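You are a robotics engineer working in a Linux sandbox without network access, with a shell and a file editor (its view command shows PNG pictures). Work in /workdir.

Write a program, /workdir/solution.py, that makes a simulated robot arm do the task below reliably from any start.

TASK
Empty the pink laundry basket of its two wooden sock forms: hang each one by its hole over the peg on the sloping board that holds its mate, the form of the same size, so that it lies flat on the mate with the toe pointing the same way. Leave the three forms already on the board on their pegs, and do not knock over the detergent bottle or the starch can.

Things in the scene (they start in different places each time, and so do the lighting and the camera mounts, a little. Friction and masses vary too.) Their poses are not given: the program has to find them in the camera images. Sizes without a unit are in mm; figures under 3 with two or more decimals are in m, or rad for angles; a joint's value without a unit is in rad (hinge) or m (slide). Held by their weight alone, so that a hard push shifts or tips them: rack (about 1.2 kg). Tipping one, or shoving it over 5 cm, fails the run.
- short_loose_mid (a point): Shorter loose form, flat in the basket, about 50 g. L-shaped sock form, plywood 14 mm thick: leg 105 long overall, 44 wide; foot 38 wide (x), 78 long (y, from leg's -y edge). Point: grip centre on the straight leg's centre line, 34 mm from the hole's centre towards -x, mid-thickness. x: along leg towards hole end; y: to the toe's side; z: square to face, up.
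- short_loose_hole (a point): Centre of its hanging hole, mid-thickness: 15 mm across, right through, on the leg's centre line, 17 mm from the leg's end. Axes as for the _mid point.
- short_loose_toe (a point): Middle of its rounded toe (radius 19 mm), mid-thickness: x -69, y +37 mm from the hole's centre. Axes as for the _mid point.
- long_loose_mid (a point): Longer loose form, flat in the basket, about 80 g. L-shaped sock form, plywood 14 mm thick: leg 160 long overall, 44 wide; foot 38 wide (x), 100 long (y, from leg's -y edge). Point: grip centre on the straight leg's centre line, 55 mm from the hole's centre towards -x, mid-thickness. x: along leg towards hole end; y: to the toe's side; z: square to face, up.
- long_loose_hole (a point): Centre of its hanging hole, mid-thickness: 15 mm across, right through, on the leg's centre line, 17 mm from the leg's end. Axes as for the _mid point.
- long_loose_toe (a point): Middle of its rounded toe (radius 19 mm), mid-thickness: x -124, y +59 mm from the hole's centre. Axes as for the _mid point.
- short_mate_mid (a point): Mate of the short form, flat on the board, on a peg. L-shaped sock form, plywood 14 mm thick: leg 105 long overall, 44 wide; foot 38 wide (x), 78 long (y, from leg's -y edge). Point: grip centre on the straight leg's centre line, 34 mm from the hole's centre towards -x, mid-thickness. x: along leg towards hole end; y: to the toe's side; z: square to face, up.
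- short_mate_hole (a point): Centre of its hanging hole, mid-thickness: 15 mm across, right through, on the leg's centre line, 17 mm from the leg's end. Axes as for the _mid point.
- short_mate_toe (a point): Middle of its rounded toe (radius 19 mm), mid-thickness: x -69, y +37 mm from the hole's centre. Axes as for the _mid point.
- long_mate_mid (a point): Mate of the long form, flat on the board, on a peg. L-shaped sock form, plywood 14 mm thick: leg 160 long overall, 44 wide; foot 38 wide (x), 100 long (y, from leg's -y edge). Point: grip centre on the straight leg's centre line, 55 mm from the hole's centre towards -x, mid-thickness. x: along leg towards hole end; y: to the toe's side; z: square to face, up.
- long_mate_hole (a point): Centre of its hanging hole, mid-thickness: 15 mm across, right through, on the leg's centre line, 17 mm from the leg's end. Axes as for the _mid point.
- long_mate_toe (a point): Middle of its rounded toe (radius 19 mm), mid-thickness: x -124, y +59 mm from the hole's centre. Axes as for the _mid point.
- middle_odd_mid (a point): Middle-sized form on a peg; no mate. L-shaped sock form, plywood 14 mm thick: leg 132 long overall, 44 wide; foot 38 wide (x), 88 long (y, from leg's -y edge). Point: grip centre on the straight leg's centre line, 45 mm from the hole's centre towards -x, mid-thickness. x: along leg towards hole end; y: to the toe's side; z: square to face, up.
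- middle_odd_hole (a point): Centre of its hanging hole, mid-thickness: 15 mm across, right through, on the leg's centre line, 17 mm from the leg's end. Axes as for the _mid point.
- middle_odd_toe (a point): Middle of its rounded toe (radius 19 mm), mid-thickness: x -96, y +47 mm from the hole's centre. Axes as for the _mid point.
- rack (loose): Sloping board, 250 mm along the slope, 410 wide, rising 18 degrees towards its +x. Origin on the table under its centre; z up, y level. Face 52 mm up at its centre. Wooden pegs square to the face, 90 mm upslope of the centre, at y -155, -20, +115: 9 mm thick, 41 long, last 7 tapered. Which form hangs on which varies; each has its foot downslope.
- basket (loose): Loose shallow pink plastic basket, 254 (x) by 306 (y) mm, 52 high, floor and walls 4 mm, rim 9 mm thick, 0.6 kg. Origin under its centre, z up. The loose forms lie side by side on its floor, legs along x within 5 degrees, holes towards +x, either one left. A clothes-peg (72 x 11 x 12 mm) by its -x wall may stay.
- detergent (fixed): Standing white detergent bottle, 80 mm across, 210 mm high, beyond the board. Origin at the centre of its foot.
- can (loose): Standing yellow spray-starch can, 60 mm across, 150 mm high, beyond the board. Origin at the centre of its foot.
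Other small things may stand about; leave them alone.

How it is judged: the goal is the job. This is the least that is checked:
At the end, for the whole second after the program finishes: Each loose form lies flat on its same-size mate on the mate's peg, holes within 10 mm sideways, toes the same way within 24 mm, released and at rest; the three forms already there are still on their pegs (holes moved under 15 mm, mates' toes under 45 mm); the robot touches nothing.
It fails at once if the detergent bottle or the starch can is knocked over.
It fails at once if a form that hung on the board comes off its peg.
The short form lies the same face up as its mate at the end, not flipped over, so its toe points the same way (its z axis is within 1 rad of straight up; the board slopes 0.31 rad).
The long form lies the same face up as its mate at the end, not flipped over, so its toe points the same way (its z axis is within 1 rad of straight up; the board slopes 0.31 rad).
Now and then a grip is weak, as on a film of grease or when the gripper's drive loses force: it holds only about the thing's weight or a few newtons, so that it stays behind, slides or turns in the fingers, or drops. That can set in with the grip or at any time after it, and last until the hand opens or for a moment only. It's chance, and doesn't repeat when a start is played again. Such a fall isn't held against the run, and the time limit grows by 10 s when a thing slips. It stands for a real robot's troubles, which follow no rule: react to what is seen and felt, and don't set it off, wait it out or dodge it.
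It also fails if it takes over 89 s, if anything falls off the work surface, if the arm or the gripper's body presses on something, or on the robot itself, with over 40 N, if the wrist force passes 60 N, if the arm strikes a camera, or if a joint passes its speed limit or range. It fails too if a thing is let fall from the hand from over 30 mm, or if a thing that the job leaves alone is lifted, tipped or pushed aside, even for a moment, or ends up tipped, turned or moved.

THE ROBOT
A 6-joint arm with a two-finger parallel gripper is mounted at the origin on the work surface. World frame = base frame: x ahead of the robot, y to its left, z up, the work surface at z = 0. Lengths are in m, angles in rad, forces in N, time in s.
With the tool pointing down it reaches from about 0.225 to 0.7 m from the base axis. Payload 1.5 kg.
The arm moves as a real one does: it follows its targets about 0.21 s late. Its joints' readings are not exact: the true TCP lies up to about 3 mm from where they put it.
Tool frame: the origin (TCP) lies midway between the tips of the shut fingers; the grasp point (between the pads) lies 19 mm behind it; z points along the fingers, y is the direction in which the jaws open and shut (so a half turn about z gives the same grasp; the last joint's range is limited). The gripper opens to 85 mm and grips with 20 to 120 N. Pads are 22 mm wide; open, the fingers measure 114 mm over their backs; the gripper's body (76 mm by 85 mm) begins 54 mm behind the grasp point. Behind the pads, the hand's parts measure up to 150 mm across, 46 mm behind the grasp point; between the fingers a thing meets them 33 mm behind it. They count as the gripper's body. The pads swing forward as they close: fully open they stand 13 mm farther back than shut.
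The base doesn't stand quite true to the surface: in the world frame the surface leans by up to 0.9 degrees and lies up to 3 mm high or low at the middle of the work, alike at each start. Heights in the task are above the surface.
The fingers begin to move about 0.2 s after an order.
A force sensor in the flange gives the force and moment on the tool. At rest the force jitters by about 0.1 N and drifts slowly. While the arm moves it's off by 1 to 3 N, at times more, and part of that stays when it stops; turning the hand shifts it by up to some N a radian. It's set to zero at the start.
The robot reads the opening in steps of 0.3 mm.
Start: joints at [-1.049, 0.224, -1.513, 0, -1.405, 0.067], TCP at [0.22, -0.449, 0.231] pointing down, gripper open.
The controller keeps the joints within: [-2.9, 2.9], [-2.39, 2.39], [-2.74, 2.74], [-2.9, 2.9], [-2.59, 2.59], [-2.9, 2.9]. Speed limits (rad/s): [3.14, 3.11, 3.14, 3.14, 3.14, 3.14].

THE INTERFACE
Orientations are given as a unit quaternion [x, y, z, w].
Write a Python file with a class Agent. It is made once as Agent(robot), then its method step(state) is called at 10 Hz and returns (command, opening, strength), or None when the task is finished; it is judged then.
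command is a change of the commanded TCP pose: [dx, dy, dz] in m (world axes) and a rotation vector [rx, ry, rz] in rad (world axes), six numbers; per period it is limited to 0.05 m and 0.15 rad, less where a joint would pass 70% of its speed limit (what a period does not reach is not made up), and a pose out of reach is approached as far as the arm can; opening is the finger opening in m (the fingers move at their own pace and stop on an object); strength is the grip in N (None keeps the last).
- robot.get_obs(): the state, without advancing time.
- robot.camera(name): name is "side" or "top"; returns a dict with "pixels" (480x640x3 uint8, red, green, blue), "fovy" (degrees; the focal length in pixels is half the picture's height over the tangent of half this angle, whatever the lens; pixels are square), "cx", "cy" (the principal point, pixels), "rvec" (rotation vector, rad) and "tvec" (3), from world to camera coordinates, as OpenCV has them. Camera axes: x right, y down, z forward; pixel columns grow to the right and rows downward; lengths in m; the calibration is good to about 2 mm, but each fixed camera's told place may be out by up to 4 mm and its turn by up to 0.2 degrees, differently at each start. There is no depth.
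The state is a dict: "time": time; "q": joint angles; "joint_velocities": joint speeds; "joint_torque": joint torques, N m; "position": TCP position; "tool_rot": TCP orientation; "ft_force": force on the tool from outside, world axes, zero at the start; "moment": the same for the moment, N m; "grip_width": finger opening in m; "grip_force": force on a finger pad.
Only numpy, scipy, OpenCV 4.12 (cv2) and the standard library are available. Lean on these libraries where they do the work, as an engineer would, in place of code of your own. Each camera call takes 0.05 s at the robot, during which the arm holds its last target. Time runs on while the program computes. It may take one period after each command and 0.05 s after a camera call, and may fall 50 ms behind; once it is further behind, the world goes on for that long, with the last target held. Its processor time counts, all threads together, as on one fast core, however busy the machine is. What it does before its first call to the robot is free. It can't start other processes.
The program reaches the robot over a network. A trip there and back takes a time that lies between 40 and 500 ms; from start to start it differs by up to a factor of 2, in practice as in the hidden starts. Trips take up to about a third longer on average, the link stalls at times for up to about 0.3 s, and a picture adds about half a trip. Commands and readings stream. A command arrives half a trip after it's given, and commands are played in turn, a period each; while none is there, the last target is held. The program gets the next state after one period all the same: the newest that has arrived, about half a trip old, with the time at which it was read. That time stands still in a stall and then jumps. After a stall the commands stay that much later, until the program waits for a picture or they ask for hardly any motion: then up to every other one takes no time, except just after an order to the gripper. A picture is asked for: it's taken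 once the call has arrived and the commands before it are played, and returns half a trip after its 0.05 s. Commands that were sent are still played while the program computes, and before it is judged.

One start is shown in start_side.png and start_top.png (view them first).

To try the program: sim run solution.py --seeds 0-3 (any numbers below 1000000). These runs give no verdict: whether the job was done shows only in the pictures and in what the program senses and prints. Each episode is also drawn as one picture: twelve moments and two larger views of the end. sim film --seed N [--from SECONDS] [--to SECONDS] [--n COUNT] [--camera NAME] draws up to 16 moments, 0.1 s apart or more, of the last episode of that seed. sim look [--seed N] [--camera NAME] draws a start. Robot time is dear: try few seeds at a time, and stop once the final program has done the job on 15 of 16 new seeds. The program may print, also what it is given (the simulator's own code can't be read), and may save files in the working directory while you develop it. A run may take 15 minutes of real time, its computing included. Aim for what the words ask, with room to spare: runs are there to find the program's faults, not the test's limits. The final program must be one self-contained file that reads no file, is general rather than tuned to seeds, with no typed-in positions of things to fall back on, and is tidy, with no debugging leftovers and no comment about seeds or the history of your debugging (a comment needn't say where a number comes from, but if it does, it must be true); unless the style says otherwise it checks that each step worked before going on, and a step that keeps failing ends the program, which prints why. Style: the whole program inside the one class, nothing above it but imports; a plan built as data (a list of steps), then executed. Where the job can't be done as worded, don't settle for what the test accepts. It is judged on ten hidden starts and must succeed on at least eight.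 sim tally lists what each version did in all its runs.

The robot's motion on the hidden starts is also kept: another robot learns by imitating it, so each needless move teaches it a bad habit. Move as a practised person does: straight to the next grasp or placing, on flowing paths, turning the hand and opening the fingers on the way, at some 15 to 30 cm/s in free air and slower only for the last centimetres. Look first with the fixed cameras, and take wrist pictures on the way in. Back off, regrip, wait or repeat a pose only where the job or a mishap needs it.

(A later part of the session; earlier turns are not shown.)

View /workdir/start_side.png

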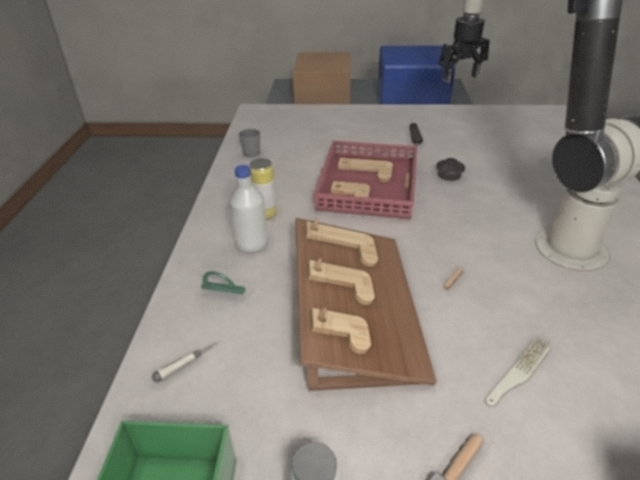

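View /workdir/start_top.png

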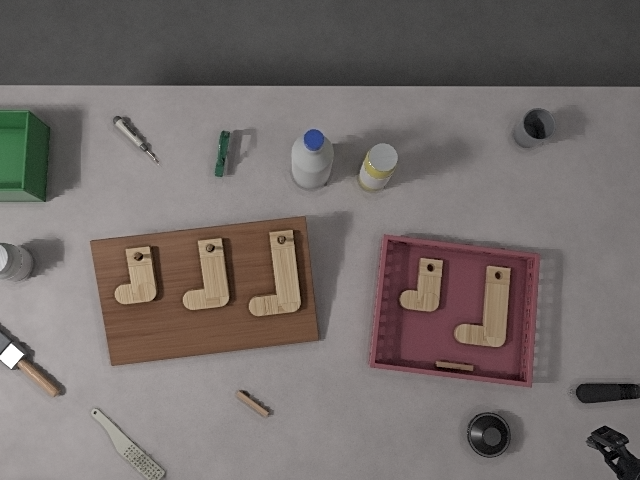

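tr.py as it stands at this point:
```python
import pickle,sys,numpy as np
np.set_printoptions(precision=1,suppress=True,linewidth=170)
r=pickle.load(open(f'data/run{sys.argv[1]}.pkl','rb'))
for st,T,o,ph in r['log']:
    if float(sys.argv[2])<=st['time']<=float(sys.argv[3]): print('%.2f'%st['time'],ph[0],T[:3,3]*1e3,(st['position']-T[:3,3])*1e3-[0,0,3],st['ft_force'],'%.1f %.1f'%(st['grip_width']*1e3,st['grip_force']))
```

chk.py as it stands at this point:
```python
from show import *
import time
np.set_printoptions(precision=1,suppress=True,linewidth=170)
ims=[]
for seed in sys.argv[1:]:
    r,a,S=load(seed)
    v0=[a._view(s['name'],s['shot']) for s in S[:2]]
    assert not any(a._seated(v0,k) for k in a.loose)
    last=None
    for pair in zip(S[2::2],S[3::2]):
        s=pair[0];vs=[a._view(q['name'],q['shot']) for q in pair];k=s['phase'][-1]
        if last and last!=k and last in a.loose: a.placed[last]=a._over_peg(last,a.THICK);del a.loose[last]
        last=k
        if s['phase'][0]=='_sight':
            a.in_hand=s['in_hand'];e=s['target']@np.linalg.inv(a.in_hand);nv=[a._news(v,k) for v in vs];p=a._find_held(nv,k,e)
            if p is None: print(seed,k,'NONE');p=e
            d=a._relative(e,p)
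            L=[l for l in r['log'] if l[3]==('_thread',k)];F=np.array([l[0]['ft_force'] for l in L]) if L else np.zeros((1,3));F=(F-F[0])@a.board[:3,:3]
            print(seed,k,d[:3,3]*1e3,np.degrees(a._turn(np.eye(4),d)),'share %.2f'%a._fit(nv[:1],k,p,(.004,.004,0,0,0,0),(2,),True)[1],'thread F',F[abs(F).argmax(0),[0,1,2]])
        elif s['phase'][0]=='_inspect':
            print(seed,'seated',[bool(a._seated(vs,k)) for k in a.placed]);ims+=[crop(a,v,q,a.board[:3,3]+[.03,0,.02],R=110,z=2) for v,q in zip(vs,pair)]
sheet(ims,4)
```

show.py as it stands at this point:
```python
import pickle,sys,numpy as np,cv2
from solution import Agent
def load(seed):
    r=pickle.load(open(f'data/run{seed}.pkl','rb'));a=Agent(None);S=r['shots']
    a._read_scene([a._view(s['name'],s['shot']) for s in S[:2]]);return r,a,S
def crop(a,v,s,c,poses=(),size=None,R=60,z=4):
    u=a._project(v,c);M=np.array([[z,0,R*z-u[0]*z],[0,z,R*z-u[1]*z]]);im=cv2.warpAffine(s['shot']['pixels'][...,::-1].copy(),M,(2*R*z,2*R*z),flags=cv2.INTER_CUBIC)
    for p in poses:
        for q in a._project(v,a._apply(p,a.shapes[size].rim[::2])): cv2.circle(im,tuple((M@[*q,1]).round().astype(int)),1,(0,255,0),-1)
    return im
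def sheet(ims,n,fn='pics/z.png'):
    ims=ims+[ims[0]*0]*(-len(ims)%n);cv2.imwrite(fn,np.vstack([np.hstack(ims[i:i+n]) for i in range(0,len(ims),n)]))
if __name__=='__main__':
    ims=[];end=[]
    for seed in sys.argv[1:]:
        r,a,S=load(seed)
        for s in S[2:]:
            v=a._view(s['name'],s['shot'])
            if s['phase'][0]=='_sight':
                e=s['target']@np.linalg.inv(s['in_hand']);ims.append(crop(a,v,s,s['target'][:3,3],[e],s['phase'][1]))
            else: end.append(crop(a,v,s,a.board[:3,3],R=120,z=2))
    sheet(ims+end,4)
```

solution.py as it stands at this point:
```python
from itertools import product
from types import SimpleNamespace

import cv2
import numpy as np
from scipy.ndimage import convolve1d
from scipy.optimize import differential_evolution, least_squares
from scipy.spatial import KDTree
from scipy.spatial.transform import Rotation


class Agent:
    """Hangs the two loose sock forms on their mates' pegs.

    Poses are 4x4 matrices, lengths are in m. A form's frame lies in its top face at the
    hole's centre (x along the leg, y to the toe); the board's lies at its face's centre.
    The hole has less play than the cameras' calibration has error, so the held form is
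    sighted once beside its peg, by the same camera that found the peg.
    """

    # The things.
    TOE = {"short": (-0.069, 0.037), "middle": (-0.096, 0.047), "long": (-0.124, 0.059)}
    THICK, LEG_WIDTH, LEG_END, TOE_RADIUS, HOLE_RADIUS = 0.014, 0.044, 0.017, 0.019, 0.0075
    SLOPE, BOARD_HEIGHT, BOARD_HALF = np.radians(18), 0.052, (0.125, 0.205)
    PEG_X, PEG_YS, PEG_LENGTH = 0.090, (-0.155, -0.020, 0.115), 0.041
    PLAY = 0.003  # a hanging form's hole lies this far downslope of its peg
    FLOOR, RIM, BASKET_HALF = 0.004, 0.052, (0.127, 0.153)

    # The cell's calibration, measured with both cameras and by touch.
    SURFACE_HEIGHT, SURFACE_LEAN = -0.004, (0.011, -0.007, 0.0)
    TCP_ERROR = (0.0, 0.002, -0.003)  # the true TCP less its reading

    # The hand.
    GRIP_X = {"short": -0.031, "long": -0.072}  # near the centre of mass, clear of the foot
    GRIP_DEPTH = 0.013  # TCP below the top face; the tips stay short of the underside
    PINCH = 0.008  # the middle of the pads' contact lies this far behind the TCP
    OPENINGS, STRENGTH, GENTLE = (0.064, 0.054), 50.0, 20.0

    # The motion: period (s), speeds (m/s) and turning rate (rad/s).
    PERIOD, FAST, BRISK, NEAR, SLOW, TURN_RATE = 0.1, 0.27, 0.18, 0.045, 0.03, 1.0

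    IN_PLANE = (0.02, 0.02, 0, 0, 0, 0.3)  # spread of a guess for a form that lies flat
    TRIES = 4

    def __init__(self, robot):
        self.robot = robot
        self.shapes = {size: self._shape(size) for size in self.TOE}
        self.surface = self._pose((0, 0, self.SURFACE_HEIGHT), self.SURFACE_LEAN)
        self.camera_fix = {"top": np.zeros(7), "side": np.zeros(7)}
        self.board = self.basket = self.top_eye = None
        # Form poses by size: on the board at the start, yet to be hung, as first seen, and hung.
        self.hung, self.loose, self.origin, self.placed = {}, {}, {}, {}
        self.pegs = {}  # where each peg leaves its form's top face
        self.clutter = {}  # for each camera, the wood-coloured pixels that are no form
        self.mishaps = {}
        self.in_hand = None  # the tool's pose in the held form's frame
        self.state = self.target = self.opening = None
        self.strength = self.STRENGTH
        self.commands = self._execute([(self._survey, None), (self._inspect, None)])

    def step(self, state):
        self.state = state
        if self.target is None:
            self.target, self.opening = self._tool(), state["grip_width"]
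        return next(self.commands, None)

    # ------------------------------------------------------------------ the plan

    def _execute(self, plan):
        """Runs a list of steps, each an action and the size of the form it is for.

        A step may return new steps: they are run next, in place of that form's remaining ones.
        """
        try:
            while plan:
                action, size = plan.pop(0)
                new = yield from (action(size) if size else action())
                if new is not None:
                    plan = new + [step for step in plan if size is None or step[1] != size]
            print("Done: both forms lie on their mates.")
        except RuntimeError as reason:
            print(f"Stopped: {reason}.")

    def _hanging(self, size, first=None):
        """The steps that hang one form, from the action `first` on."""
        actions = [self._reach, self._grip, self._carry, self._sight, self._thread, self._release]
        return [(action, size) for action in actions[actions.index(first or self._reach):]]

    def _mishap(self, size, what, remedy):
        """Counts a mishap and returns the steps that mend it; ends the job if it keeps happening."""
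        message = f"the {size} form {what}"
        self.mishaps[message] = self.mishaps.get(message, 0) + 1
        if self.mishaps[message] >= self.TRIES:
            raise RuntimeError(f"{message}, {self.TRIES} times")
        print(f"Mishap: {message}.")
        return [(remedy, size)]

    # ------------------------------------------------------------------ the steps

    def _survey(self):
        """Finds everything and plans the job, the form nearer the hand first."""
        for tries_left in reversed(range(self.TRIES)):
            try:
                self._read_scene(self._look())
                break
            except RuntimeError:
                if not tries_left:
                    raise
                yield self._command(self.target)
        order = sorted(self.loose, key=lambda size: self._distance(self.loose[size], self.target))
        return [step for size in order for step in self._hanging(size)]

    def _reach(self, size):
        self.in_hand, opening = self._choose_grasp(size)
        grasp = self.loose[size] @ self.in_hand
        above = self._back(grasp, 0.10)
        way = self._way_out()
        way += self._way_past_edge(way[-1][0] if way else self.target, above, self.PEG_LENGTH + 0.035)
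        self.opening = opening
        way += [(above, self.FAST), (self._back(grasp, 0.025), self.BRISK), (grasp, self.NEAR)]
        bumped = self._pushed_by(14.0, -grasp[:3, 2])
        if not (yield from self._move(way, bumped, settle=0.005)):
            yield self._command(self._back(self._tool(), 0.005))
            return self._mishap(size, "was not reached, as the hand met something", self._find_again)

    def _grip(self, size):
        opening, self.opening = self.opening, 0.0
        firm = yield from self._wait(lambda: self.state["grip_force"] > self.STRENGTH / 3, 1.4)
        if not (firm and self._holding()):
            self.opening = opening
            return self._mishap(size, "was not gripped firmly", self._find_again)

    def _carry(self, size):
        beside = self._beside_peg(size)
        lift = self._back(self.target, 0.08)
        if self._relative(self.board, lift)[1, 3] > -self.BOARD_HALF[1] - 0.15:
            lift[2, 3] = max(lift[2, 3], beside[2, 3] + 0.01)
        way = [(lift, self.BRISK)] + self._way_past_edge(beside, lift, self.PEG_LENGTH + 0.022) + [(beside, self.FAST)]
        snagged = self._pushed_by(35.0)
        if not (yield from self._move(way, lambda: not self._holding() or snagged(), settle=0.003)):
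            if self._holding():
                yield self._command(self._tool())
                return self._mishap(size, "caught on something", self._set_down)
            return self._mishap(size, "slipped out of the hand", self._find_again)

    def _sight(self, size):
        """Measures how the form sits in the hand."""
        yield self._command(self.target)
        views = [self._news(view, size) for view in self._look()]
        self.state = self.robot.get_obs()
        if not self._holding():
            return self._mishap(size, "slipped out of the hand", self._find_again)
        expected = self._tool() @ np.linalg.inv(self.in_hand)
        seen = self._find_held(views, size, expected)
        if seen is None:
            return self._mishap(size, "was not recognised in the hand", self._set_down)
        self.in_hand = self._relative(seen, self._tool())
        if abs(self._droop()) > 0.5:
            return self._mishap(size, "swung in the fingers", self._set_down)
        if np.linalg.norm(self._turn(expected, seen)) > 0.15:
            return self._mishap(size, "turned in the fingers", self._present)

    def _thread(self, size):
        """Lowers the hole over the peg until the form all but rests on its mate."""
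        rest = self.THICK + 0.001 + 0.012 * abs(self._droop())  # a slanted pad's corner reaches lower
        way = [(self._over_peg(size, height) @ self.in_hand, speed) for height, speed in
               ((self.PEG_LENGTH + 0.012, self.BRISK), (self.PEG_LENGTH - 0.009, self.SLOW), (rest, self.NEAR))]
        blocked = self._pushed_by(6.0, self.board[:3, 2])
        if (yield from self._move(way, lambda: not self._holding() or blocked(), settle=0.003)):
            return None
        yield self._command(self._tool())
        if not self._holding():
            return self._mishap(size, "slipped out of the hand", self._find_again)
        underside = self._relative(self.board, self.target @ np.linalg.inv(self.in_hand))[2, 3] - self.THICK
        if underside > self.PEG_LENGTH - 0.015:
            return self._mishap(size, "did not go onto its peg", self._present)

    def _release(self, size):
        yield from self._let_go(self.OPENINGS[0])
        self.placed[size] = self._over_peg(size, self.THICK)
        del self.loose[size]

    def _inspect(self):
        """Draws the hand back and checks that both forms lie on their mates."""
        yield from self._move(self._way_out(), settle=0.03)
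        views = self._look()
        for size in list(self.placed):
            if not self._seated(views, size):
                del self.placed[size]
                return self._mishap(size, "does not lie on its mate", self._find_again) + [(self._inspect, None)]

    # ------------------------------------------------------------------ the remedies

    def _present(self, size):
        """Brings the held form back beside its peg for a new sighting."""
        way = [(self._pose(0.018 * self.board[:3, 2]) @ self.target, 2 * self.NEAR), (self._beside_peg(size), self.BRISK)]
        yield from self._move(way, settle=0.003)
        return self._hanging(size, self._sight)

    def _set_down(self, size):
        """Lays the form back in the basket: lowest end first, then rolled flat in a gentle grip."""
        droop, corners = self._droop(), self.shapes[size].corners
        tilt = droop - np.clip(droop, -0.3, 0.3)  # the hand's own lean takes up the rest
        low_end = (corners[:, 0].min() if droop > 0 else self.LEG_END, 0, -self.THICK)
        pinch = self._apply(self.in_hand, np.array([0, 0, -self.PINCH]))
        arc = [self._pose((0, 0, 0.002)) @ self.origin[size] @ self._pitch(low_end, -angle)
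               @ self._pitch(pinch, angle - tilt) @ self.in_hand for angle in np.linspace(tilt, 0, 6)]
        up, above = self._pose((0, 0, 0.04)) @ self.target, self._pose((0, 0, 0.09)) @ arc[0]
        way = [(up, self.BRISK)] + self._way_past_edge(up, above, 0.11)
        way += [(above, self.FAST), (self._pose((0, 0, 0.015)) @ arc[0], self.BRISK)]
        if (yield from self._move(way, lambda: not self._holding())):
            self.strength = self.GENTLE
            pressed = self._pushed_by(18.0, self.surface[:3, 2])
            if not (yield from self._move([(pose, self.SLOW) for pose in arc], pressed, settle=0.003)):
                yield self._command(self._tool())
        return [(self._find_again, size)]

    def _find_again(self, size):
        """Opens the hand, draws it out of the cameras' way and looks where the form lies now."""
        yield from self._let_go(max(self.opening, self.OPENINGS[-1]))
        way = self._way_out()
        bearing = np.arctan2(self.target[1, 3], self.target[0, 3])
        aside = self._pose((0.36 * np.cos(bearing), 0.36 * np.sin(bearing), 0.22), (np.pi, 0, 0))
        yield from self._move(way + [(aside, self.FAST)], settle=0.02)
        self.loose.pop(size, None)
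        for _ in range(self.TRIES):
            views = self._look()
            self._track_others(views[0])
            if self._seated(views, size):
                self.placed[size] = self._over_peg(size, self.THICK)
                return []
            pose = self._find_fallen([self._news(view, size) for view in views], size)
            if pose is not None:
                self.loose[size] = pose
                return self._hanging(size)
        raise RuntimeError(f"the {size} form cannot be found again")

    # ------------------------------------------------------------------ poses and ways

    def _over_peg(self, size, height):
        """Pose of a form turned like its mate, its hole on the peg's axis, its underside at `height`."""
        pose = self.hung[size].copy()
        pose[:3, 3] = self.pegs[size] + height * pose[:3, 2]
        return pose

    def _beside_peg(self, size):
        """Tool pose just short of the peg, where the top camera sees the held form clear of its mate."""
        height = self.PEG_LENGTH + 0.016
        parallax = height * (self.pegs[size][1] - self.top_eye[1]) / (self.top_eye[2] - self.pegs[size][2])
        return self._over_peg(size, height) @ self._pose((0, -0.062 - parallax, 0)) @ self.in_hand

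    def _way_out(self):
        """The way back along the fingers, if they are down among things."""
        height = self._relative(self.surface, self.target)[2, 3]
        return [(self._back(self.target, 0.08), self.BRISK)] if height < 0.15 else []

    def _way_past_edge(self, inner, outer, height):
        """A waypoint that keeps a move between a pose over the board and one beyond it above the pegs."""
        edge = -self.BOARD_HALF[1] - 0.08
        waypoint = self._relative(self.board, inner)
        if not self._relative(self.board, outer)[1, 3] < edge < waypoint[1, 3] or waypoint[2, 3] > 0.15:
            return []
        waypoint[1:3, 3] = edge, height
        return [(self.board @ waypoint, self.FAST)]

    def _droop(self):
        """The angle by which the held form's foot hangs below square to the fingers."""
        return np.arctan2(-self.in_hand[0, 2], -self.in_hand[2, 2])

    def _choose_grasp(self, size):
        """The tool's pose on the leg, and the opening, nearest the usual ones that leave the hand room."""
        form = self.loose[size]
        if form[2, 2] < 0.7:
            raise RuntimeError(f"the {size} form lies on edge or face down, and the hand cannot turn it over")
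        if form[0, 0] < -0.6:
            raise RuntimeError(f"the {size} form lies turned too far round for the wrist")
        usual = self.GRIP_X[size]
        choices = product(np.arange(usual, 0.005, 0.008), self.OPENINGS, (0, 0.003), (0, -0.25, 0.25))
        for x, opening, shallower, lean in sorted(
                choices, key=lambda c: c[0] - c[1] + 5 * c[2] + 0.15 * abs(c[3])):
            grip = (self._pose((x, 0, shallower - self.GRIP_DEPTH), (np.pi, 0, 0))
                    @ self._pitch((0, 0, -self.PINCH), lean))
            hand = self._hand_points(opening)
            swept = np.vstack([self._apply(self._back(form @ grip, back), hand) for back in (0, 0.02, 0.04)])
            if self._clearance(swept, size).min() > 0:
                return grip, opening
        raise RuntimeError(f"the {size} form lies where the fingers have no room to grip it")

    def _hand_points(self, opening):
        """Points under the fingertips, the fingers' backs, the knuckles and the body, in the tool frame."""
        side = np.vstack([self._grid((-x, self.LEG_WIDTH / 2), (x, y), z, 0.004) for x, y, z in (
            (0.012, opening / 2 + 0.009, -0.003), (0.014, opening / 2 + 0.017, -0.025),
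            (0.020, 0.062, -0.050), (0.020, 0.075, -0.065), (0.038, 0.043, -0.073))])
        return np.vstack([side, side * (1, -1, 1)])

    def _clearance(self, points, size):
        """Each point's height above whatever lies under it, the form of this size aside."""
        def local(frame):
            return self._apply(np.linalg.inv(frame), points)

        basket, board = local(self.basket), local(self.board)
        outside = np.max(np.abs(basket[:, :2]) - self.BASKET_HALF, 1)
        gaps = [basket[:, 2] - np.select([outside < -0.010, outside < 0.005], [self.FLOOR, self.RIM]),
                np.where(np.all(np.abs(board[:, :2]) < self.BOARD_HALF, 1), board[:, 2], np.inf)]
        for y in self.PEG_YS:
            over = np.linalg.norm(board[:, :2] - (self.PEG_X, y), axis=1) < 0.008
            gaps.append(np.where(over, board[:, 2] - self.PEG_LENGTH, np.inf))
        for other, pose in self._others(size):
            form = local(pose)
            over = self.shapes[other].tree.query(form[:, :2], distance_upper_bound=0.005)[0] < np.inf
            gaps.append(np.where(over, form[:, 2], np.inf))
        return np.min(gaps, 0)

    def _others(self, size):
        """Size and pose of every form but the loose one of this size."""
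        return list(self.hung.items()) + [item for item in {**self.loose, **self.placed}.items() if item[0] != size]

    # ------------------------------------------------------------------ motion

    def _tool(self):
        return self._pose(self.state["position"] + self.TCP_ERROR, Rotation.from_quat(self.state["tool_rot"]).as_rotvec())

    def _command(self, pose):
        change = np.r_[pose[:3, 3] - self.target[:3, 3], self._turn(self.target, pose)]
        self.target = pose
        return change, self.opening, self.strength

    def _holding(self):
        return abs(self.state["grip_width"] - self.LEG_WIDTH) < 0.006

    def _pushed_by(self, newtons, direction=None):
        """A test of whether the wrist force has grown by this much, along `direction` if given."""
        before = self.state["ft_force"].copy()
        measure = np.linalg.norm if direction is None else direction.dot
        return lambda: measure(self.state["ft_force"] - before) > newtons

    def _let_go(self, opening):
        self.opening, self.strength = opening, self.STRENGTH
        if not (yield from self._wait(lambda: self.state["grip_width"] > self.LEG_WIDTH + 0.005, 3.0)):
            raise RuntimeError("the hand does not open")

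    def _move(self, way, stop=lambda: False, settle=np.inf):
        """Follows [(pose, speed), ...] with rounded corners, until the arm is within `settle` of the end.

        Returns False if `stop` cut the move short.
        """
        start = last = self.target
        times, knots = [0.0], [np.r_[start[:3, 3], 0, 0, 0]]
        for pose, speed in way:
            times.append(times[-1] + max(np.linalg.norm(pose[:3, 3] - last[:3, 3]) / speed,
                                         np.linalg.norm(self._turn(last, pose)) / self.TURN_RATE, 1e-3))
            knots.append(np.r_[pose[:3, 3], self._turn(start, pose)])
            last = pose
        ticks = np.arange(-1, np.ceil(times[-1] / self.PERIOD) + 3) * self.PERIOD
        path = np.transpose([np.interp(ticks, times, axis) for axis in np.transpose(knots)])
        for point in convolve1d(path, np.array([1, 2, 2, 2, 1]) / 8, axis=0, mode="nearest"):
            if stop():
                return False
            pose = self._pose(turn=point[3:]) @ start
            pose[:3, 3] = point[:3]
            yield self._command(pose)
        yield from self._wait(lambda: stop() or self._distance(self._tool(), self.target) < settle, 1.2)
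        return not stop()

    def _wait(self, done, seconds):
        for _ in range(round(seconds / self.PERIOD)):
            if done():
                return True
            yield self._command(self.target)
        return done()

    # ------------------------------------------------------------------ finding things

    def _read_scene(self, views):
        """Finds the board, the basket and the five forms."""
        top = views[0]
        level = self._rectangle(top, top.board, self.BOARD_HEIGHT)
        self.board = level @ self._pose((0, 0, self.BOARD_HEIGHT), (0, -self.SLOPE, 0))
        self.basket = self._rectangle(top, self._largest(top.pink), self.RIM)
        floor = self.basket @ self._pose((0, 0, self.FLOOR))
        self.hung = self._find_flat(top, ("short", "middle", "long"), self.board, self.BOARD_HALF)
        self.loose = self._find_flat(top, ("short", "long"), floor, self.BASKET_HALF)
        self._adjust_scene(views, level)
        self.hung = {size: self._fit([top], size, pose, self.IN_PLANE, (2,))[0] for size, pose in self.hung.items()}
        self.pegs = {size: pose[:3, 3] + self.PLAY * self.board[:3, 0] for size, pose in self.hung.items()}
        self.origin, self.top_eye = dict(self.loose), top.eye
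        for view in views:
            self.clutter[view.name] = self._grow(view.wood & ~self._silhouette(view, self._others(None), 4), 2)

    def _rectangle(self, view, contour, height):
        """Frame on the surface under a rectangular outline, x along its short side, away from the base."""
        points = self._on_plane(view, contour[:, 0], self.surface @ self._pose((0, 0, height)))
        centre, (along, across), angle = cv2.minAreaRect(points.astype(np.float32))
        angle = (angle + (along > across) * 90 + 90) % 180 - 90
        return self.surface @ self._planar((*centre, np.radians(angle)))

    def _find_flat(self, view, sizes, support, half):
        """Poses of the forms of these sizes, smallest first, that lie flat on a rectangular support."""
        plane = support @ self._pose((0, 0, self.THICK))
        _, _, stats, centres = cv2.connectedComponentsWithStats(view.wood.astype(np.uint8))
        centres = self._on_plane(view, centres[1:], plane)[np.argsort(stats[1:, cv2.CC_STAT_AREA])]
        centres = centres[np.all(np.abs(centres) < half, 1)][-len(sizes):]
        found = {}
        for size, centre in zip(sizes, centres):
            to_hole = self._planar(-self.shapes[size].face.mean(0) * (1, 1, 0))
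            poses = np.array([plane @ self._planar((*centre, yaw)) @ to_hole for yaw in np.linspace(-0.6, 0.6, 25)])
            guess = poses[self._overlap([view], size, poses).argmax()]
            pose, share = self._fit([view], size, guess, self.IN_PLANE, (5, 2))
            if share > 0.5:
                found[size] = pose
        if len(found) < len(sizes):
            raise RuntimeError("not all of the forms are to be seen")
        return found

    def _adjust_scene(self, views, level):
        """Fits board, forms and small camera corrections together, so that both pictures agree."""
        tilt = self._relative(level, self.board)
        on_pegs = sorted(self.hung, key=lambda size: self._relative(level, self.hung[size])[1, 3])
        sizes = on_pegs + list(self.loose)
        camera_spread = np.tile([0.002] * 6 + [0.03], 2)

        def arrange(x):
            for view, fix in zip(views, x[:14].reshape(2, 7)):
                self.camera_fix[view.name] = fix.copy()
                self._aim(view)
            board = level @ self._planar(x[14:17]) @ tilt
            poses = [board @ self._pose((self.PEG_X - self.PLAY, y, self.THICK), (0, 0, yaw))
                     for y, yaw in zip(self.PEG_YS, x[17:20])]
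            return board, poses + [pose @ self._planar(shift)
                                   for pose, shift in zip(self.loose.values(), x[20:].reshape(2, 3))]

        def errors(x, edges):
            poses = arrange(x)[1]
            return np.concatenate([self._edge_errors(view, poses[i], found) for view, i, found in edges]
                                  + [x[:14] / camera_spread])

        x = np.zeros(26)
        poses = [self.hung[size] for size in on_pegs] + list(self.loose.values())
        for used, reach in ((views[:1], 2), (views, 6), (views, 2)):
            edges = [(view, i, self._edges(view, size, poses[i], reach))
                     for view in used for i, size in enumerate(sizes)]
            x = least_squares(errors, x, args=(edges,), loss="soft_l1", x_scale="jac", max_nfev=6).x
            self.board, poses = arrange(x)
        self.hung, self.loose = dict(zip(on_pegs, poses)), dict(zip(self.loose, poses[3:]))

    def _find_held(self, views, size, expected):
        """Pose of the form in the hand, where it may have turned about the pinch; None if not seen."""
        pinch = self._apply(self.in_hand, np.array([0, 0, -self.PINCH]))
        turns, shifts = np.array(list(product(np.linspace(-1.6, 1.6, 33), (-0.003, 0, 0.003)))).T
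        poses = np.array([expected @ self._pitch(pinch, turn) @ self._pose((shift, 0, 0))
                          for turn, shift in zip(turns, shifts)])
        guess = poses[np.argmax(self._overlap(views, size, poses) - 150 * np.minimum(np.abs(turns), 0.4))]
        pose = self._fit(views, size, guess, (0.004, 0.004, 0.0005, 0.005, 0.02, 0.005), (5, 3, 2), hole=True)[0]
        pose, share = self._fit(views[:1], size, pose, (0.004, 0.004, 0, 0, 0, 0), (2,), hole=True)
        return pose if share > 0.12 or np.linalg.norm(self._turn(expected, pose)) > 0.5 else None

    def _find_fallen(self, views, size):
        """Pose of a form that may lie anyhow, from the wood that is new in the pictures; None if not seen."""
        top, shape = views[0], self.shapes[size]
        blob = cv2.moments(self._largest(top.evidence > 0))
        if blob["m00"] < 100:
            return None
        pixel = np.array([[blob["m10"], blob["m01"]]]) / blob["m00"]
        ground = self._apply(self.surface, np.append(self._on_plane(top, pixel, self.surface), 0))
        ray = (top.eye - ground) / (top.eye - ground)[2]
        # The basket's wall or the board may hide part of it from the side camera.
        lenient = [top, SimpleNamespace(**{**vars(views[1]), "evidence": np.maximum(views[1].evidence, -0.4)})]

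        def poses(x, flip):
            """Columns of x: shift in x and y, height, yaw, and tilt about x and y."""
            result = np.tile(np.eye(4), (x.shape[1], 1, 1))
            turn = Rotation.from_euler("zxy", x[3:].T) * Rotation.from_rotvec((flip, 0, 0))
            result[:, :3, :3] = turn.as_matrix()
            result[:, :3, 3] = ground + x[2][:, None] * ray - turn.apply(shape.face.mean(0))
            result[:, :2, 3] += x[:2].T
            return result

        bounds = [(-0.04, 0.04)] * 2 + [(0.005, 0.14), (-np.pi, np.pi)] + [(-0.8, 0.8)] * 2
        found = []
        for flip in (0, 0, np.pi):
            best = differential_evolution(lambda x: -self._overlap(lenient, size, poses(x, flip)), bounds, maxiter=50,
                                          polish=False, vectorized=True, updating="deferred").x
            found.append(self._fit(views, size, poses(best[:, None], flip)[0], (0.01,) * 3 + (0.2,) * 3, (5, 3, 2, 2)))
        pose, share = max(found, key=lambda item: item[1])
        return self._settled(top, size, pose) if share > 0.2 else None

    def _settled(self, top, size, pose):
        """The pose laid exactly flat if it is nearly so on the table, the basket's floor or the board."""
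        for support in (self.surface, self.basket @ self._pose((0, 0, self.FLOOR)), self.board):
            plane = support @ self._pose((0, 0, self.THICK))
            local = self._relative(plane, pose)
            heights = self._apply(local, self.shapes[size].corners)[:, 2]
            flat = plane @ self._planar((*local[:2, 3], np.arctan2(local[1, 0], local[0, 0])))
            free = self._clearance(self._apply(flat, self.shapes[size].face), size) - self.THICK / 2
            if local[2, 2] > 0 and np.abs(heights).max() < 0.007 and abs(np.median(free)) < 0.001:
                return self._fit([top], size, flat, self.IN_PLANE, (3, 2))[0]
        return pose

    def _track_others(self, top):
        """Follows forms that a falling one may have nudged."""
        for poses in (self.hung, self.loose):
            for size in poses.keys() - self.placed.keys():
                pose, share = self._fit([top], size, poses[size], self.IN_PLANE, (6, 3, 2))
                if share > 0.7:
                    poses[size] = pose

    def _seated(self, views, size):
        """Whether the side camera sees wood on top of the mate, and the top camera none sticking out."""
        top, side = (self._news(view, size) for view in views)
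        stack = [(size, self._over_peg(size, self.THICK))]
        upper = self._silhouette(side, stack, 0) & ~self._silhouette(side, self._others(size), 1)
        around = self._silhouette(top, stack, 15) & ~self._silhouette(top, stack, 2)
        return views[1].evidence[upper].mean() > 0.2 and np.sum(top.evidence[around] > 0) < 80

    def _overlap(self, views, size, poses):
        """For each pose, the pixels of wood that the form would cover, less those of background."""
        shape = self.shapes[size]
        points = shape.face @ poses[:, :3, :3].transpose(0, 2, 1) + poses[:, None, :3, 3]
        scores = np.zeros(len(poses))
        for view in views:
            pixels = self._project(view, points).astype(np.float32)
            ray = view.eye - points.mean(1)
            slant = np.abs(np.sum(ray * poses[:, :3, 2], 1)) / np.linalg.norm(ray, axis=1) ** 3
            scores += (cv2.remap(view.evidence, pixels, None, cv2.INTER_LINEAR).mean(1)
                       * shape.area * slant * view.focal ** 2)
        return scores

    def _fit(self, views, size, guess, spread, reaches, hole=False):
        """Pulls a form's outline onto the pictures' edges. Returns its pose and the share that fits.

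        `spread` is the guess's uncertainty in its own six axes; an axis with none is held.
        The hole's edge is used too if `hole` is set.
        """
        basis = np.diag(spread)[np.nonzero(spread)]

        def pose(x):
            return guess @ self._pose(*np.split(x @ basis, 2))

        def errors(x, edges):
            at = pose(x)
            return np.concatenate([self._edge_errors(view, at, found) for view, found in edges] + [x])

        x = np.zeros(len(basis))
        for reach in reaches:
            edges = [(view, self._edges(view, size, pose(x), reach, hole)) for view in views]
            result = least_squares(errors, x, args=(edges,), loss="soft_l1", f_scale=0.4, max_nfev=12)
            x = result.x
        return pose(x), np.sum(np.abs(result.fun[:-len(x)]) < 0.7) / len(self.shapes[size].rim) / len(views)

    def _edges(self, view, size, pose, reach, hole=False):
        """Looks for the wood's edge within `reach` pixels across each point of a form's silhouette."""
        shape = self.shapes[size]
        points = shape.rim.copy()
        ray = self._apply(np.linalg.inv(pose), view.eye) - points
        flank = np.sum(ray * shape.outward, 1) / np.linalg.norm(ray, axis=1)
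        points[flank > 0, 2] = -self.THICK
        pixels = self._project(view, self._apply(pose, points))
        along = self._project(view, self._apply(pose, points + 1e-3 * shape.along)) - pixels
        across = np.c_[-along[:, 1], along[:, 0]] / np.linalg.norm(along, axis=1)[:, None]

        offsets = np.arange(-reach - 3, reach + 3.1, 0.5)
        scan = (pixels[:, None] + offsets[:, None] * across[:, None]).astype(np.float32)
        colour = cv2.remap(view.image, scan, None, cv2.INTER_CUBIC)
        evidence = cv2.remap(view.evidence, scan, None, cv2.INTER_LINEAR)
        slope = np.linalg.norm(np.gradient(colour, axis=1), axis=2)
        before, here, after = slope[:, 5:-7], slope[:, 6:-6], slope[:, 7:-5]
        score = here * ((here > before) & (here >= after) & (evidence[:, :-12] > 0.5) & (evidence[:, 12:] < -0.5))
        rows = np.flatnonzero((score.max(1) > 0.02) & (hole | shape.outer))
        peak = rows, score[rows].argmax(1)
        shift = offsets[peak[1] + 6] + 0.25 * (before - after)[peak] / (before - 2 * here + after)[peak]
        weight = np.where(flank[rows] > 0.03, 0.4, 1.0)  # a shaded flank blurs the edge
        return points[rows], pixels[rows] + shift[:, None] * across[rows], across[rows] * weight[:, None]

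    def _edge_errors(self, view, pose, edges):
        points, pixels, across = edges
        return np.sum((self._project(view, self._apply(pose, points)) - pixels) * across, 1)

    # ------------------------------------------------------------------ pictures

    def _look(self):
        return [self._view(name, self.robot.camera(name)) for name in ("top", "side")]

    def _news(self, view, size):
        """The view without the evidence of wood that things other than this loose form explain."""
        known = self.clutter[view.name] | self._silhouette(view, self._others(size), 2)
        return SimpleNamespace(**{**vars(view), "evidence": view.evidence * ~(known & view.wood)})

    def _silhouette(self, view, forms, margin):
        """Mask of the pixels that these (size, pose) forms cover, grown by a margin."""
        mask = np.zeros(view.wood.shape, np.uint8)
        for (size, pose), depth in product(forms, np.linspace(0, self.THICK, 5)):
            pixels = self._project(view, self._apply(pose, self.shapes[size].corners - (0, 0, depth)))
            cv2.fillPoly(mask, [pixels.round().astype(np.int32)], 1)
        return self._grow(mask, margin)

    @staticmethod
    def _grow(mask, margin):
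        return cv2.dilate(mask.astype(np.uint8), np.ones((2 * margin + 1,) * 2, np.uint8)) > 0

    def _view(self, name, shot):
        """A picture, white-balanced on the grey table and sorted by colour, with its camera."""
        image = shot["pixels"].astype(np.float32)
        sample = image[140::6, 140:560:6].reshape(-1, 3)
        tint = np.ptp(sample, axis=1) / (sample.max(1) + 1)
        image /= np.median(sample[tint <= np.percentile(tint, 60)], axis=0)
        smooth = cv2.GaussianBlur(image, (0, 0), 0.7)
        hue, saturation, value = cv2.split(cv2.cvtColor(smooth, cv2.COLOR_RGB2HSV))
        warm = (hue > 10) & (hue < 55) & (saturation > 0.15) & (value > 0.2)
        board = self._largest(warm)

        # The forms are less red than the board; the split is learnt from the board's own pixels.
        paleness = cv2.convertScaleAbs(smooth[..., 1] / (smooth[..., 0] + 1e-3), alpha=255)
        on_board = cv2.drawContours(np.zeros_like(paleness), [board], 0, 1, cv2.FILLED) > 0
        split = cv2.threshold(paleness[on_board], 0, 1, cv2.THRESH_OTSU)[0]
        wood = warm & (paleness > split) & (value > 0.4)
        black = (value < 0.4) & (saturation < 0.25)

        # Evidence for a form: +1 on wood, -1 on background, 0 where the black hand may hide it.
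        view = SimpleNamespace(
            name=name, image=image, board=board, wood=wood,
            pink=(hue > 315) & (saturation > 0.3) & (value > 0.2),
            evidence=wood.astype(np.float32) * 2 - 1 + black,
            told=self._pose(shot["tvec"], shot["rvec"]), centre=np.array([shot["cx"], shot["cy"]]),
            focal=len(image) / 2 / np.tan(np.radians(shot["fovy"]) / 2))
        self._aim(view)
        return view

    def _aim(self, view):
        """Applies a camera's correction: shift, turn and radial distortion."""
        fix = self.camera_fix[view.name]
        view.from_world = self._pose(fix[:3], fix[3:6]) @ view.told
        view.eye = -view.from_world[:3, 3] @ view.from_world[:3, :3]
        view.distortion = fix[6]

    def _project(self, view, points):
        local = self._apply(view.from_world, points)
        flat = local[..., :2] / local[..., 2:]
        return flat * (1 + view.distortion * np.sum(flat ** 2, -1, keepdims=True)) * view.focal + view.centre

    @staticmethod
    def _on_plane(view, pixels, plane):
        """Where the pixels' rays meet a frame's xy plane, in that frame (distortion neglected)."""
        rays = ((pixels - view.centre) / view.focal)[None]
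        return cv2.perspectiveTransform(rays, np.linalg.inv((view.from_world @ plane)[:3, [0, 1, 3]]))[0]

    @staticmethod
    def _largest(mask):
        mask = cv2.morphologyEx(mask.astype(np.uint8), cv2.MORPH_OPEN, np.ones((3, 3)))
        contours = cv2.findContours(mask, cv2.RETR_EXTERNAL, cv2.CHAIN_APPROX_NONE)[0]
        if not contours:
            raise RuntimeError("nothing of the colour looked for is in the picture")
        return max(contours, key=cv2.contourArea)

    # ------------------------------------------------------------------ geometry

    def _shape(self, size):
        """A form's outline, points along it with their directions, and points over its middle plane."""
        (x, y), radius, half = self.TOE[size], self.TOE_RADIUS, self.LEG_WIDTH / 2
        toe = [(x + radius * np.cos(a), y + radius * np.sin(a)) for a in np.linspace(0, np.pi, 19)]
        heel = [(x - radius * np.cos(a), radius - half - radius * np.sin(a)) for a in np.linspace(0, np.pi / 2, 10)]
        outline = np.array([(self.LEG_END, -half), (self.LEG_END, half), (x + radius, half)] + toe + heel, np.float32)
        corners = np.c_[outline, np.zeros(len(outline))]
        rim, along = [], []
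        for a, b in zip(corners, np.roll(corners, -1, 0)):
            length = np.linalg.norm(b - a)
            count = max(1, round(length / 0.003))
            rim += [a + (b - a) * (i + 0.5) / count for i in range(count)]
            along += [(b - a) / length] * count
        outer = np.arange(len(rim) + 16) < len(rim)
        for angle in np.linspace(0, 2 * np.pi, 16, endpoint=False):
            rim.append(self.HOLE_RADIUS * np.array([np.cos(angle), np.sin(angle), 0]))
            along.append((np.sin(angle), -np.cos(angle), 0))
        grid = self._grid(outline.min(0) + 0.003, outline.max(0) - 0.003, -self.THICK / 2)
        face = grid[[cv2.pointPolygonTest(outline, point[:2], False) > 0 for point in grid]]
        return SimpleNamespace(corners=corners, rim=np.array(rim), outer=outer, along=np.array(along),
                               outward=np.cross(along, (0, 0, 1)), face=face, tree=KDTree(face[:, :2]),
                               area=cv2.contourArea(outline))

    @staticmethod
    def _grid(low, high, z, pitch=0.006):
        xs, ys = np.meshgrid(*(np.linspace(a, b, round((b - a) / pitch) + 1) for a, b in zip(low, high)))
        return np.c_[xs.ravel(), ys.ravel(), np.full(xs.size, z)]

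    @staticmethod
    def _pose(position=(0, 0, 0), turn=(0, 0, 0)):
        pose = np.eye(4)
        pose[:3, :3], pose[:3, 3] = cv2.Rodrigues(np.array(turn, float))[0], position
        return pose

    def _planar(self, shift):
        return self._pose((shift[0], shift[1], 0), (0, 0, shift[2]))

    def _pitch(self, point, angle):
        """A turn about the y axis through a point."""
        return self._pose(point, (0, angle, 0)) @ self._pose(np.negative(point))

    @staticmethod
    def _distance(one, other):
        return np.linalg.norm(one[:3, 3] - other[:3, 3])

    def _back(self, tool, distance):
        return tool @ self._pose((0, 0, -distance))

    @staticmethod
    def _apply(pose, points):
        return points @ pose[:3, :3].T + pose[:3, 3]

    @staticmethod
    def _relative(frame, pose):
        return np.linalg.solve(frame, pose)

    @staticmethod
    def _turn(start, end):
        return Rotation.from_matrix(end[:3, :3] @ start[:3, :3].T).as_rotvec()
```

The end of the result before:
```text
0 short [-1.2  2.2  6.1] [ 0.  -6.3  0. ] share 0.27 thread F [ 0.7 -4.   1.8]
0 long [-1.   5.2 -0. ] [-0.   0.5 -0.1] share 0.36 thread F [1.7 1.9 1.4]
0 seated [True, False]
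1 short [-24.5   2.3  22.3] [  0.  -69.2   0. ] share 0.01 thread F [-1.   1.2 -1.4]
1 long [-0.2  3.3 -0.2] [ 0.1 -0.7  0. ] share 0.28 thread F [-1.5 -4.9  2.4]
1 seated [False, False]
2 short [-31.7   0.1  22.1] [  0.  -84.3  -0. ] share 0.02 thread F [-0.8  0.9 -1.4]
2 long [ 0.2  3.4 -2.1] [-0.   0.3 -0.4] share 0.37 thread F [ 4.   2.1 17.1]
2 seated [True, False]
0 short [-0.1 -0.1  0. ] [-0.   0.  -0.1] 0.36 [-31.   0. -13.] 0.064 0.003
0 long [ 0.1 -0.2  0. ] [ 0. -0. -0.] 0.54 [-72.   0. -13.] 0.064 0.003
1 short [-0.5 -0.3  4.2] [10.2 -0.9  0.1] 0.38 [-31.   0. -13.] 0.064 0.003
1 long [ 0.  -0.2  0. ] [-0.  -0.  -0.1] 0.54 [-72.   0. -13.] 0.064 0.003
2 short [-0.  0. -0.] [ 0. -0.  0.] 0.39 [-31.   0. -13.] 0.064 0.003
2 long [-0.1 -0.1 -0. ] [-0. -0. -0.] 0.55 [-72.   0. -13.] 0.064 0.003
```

```bash
cd /workdir; cat > ev.py <<'E'
from show import *
ims=[]
for seed in sys.argv[1:]:
    r,a,S=load(seed);last=None
    for pair in zip(S[2::2],S[3::2]):
        s=pair[0];vs=[a._view(q['name'],q['shot']) for q in pair];k=s['phase'][-1]
        if last and last!=k and last in a.loose: a.placed[last]=a._over_peg(last,a.THICK);del a.loose[last]
        kk=k if k[0]!='_' else last;last=k
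        for v in vs:
            n=a._news(v,kk);im=np.dstack([n.evidence*100+120,n.evidence*100+120,v.evidence*100+120]).astype(np.uint8)
            p=s['target']@np.linalg.inv(s['in_hand']) if k[0]!='_' else a.placed[kk]
            ims.append(crop(a,v,{'shot':{'pixels':im}},a._apply(p,np.array([-.04,0,0])),[p],kk,R=53,z=3))
sheet(ims,6)
E
python3 ev.py 0 1 2; python3 tr.py 2 19 21.6
```

View /workdir/pics/z.png

```text
19.21 _thread [517.5  59.4  93. ] [-6.3 -6.3 10.8] [-0.4  1.2  0.1] 42.3 61.2
19.31 _thread [518.5  59.4  90. ] [-6.  -3.3 13.9] [-0.1  0.9 -0.1] 42.3 61.2
19.39 _thread [519.6  59.4  86.7] [-6.2 -2.  16.8] [-0.1  0.7 -0.4] 42.3 61.2
19.49 _thread [520.8  59.3  83.2] [-6.3 -0.9 18.7] [-0.2  0.9 -0.7] 42.3 61.2
19.61 _thread [522.   59.3  79.5] [-6.4 -0.4 19.4] [-1.2  0.7  0.5] 42.3 61.2
19.71 _thread [523.1  59.2  76.2] [-5.9 -0.1 20.5] [0.7 0.2 0.9] 42.3 61.2
19.81 _thread [523.9  59.2  73.7] [-5.3  0.3 20.6] [1.6 0.7 2.5] 42.3 61.3
19.91 _thread [524.4  59.1  72.2] [-4.3  0.7 19.6] [ 2.6 -0.5  3.9] 42.3 61.5
20.01 _thread [524.6  59.1  71.6] [-4.4  0.8 16.3] [ 1.3 -0.7  1. ] 42.3 61.2
20.11 _thread [524.6  59.1  71.6] [-3.4  1.3 12.6] [ 1.4 -0.7  1.4] 42.3 61.3
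20.21 _thread [524.6  59.1  71.6] [-2.6  1.5  8.9] [ 1.7 -0.3  1.4] 42.3 61.3
20.30 _thread [524.6  59.1  71.6] [-1.9  1.3  5.8] [ 1.6 -0.6  1.5] 42.3 61.3
20.40 _thread [524.6  59.1  71.6] [-1.2  0.9  3.1] [2.3 0.8 1.2] 42.3 61.3
20.49 _thread [524.6  59.1  71.6] [-0.7  0.6  1.9] [-5.1  3.  16.2] 42.3 63.2
20.59 _thread [524.6  59.1  71.6] [-0.1  0.5  2. ] [-5.4  1.3 14. ] 42.3 62.9
20.69 _thread [524.6  59.1  71.6] [0.3 0.5 2. ] [-5.7  1.5 15. ] 42.3 63.0
20.79 _thread [524.6  59.1  71.6] [0.4 0.5 2. ] [-6.   1.6 15.5] 42.3 63.1
20.90 _thread [524.6  59.1  71.6] [0.5 0.5 1.9] [-6.2  1.  15.9] 42.3 63.1
21.01 _thread [524.6  59.1  71.6] [0.5 0.5 2. ] [-6.2  1.3 15.9] 42.3 63.1
21.11 _thread [524.6  59.1  71.6] [0.5 0.5 2. ] [-6.3  1.4 15.8] 42.3 63.1
21.20 _thread [524.6  59.1  71.6] [0.5 0.5 1.9] [-6.3  1.2 15.8] 42.3 63.1
21.31 _thread [524.6  59.1  71.6] [0.5 0.5 1.9] [-6.3  1.3 15.9] 42.3 63.1
21.39 _release [524.6  59.1  71.6] [0.5 0.5 2. ] [-6.4  1.3 15.9] 42.3 63.1
21.51 _release [524.6  59.1  71.6] [0.5 0.5 1.9] [-6.3  1.4 15.8] 42.3 63.1
21.58 _release [524.6  59.1  71.6] [0.5 0.5 2. ] [-6.4  1.3 15.8] 42.3 63.1
```

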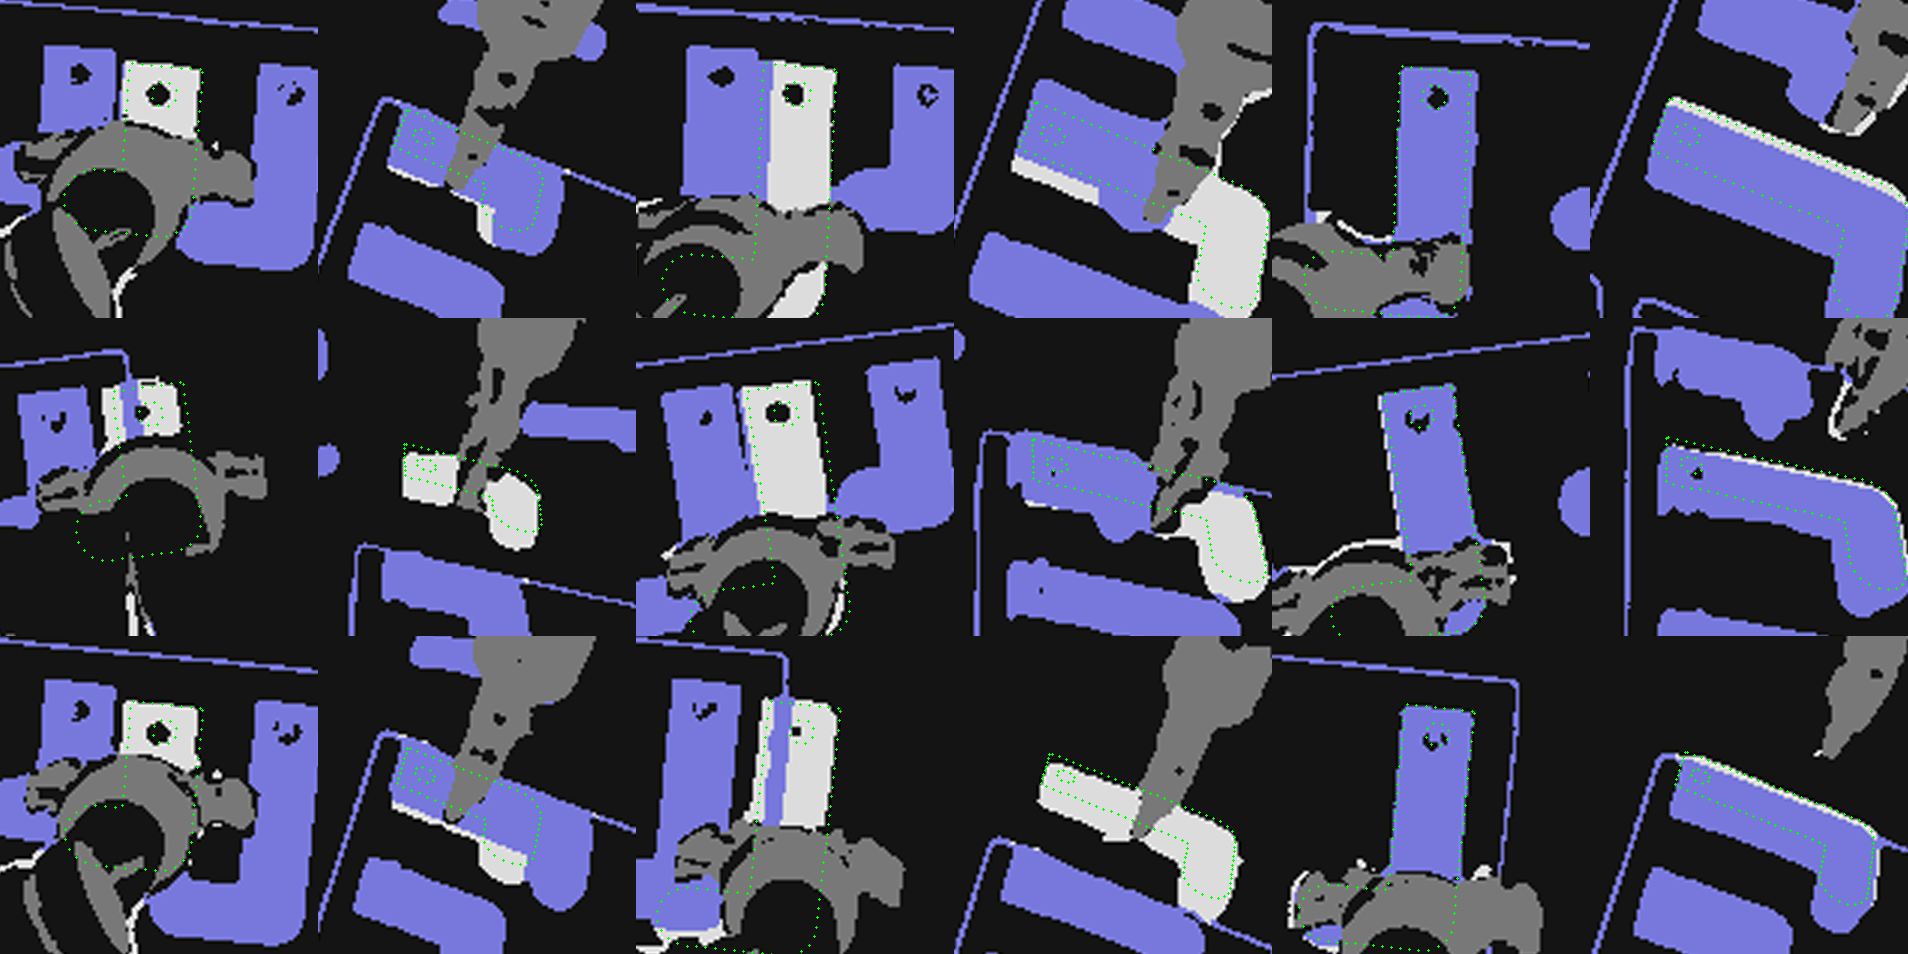

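```bash
cd /workdir; cat > ed.py <<'E'
s=open('solution.py').read()
def cut(a,b,new):
    global s
    i=s.index(a);j=s.index(b,i);s=s[:i]+new+s[j:]
def rep(a,b):
    global s
    assert s.count(a)==1,a
    s=s.replace(a,b)
def save(): open('solution.py','w').write(s)
E
python3 - <<'E'
from ed import *
rep("name=name, image=image, board=board, wood=wood,\n","name=name, image=image, board=board, wood=wood,\n            solid=cv2.morphologyEx(wood.astype(np.uint8), cv2.MORPH_OPEN, np.ones((5, 5))) > 0,\n")
rep("self._grow(view.wood & ~","self._grow(view.solid & ~")
cut("    def _news","    def _silhouette",'''    def _news(self, view, size):
        """The view without evidence behind the hand's body, or of wood that is not this loose form."""
        known = self.clutter[view.name] | self._silhouette(view, self._others(size), 2)
        blank = (known & view.wood).astype(np.uint8)
        for centre in self._apply(self.target, np.outer(np.linspace(-0.10, -0.34, 17), (0, 0, 1))):
            radius = 0.042 * view.focal / np.linalg.norm(view.eye - centre)
            cv2.circle(blank, self._project(view, centre).round().astype(int), round(radius), 1, cv2.FILLED)
        return SimpleNamespace(**{**vars(view), "evidence": view.evidence * (blank == 0)})

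''')
cut("    def _seated","    def _overlap",'''    def _seated(self, views, size):
        """Whether the side camera sees the stack's top two forms high, and the top camera no overhang."""
        stacked = self.hung[size] @ self._pose((0, 0, self.THICK))
        high, low = (np.sum(self._edges(views[1], size, pose, 2)[0][:, 2] == 0) for pose in (stacked, self.hung[size]))
        top, stack = self._news(views[0], size), [(size, stacked)]
        around = self._silhouette(top, stack, 15) & ~self._silhouette(top, stack, 3)
        return high > low and np.sum(around & top.solid & (top.evidence > 0)) < 60

''')
rep("self._largest(top.evidence > 0))","self._largest(top.solid & (top.evidence > 0)))")
rep("(0.004, 0.004, 0.0005, 0.005, 0.02, 0.005)","(0.004, 0.004, 0.001, 0.005, 0.015, 0.005)")
rep("rest = self.THICK + 0.001","rest = self.THICK + 0.002")
save()
E
sed -i "s/s=pair\[0\];vs=/s=pair[0];a.target=s['target'];vs=/" chk.py ev.py
sed -i "s/a=Agent(None);S=r\['shots'\]/a=Agent(None);S=r['shots'];a.target=S[0]['target']/" show.py
python3 chk.py 0 1 2
```

```text
0 short [-1.1  2.6 -0.1] [ 0.   0.1 -0. ] share 0.26 thread F [ 0.7 -4.   1.8]
0 long [-1.1  5.1 -0.1] [-0.   0.4 -0. ] share 0.33 thread F [1.7 1.9 1.4]
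0 seated [True, True]
1 short [ 2.1  6.4 -0.7] [0.  0.4 0. ] share 0.31 thread F [-1.   1.2 -1.4]
1 long [ 0.7  3.8 -0.1] [-0.   0.3  0. ] share 0.29 thread F [-1.5 -4.9  2.4]
1 seated [True, True]
2 short [-1.5  3.3  6.2] [ 0.  -7.5  0. ] share 0.33 thread F [-0.8  0.9 -1.4]
2 long [-0.8  3.3 -2.3] [-0.   0.3 -0.2] share 0.41 thread F [ 4.   2.1 17.1]
2 seated [True, True]
```

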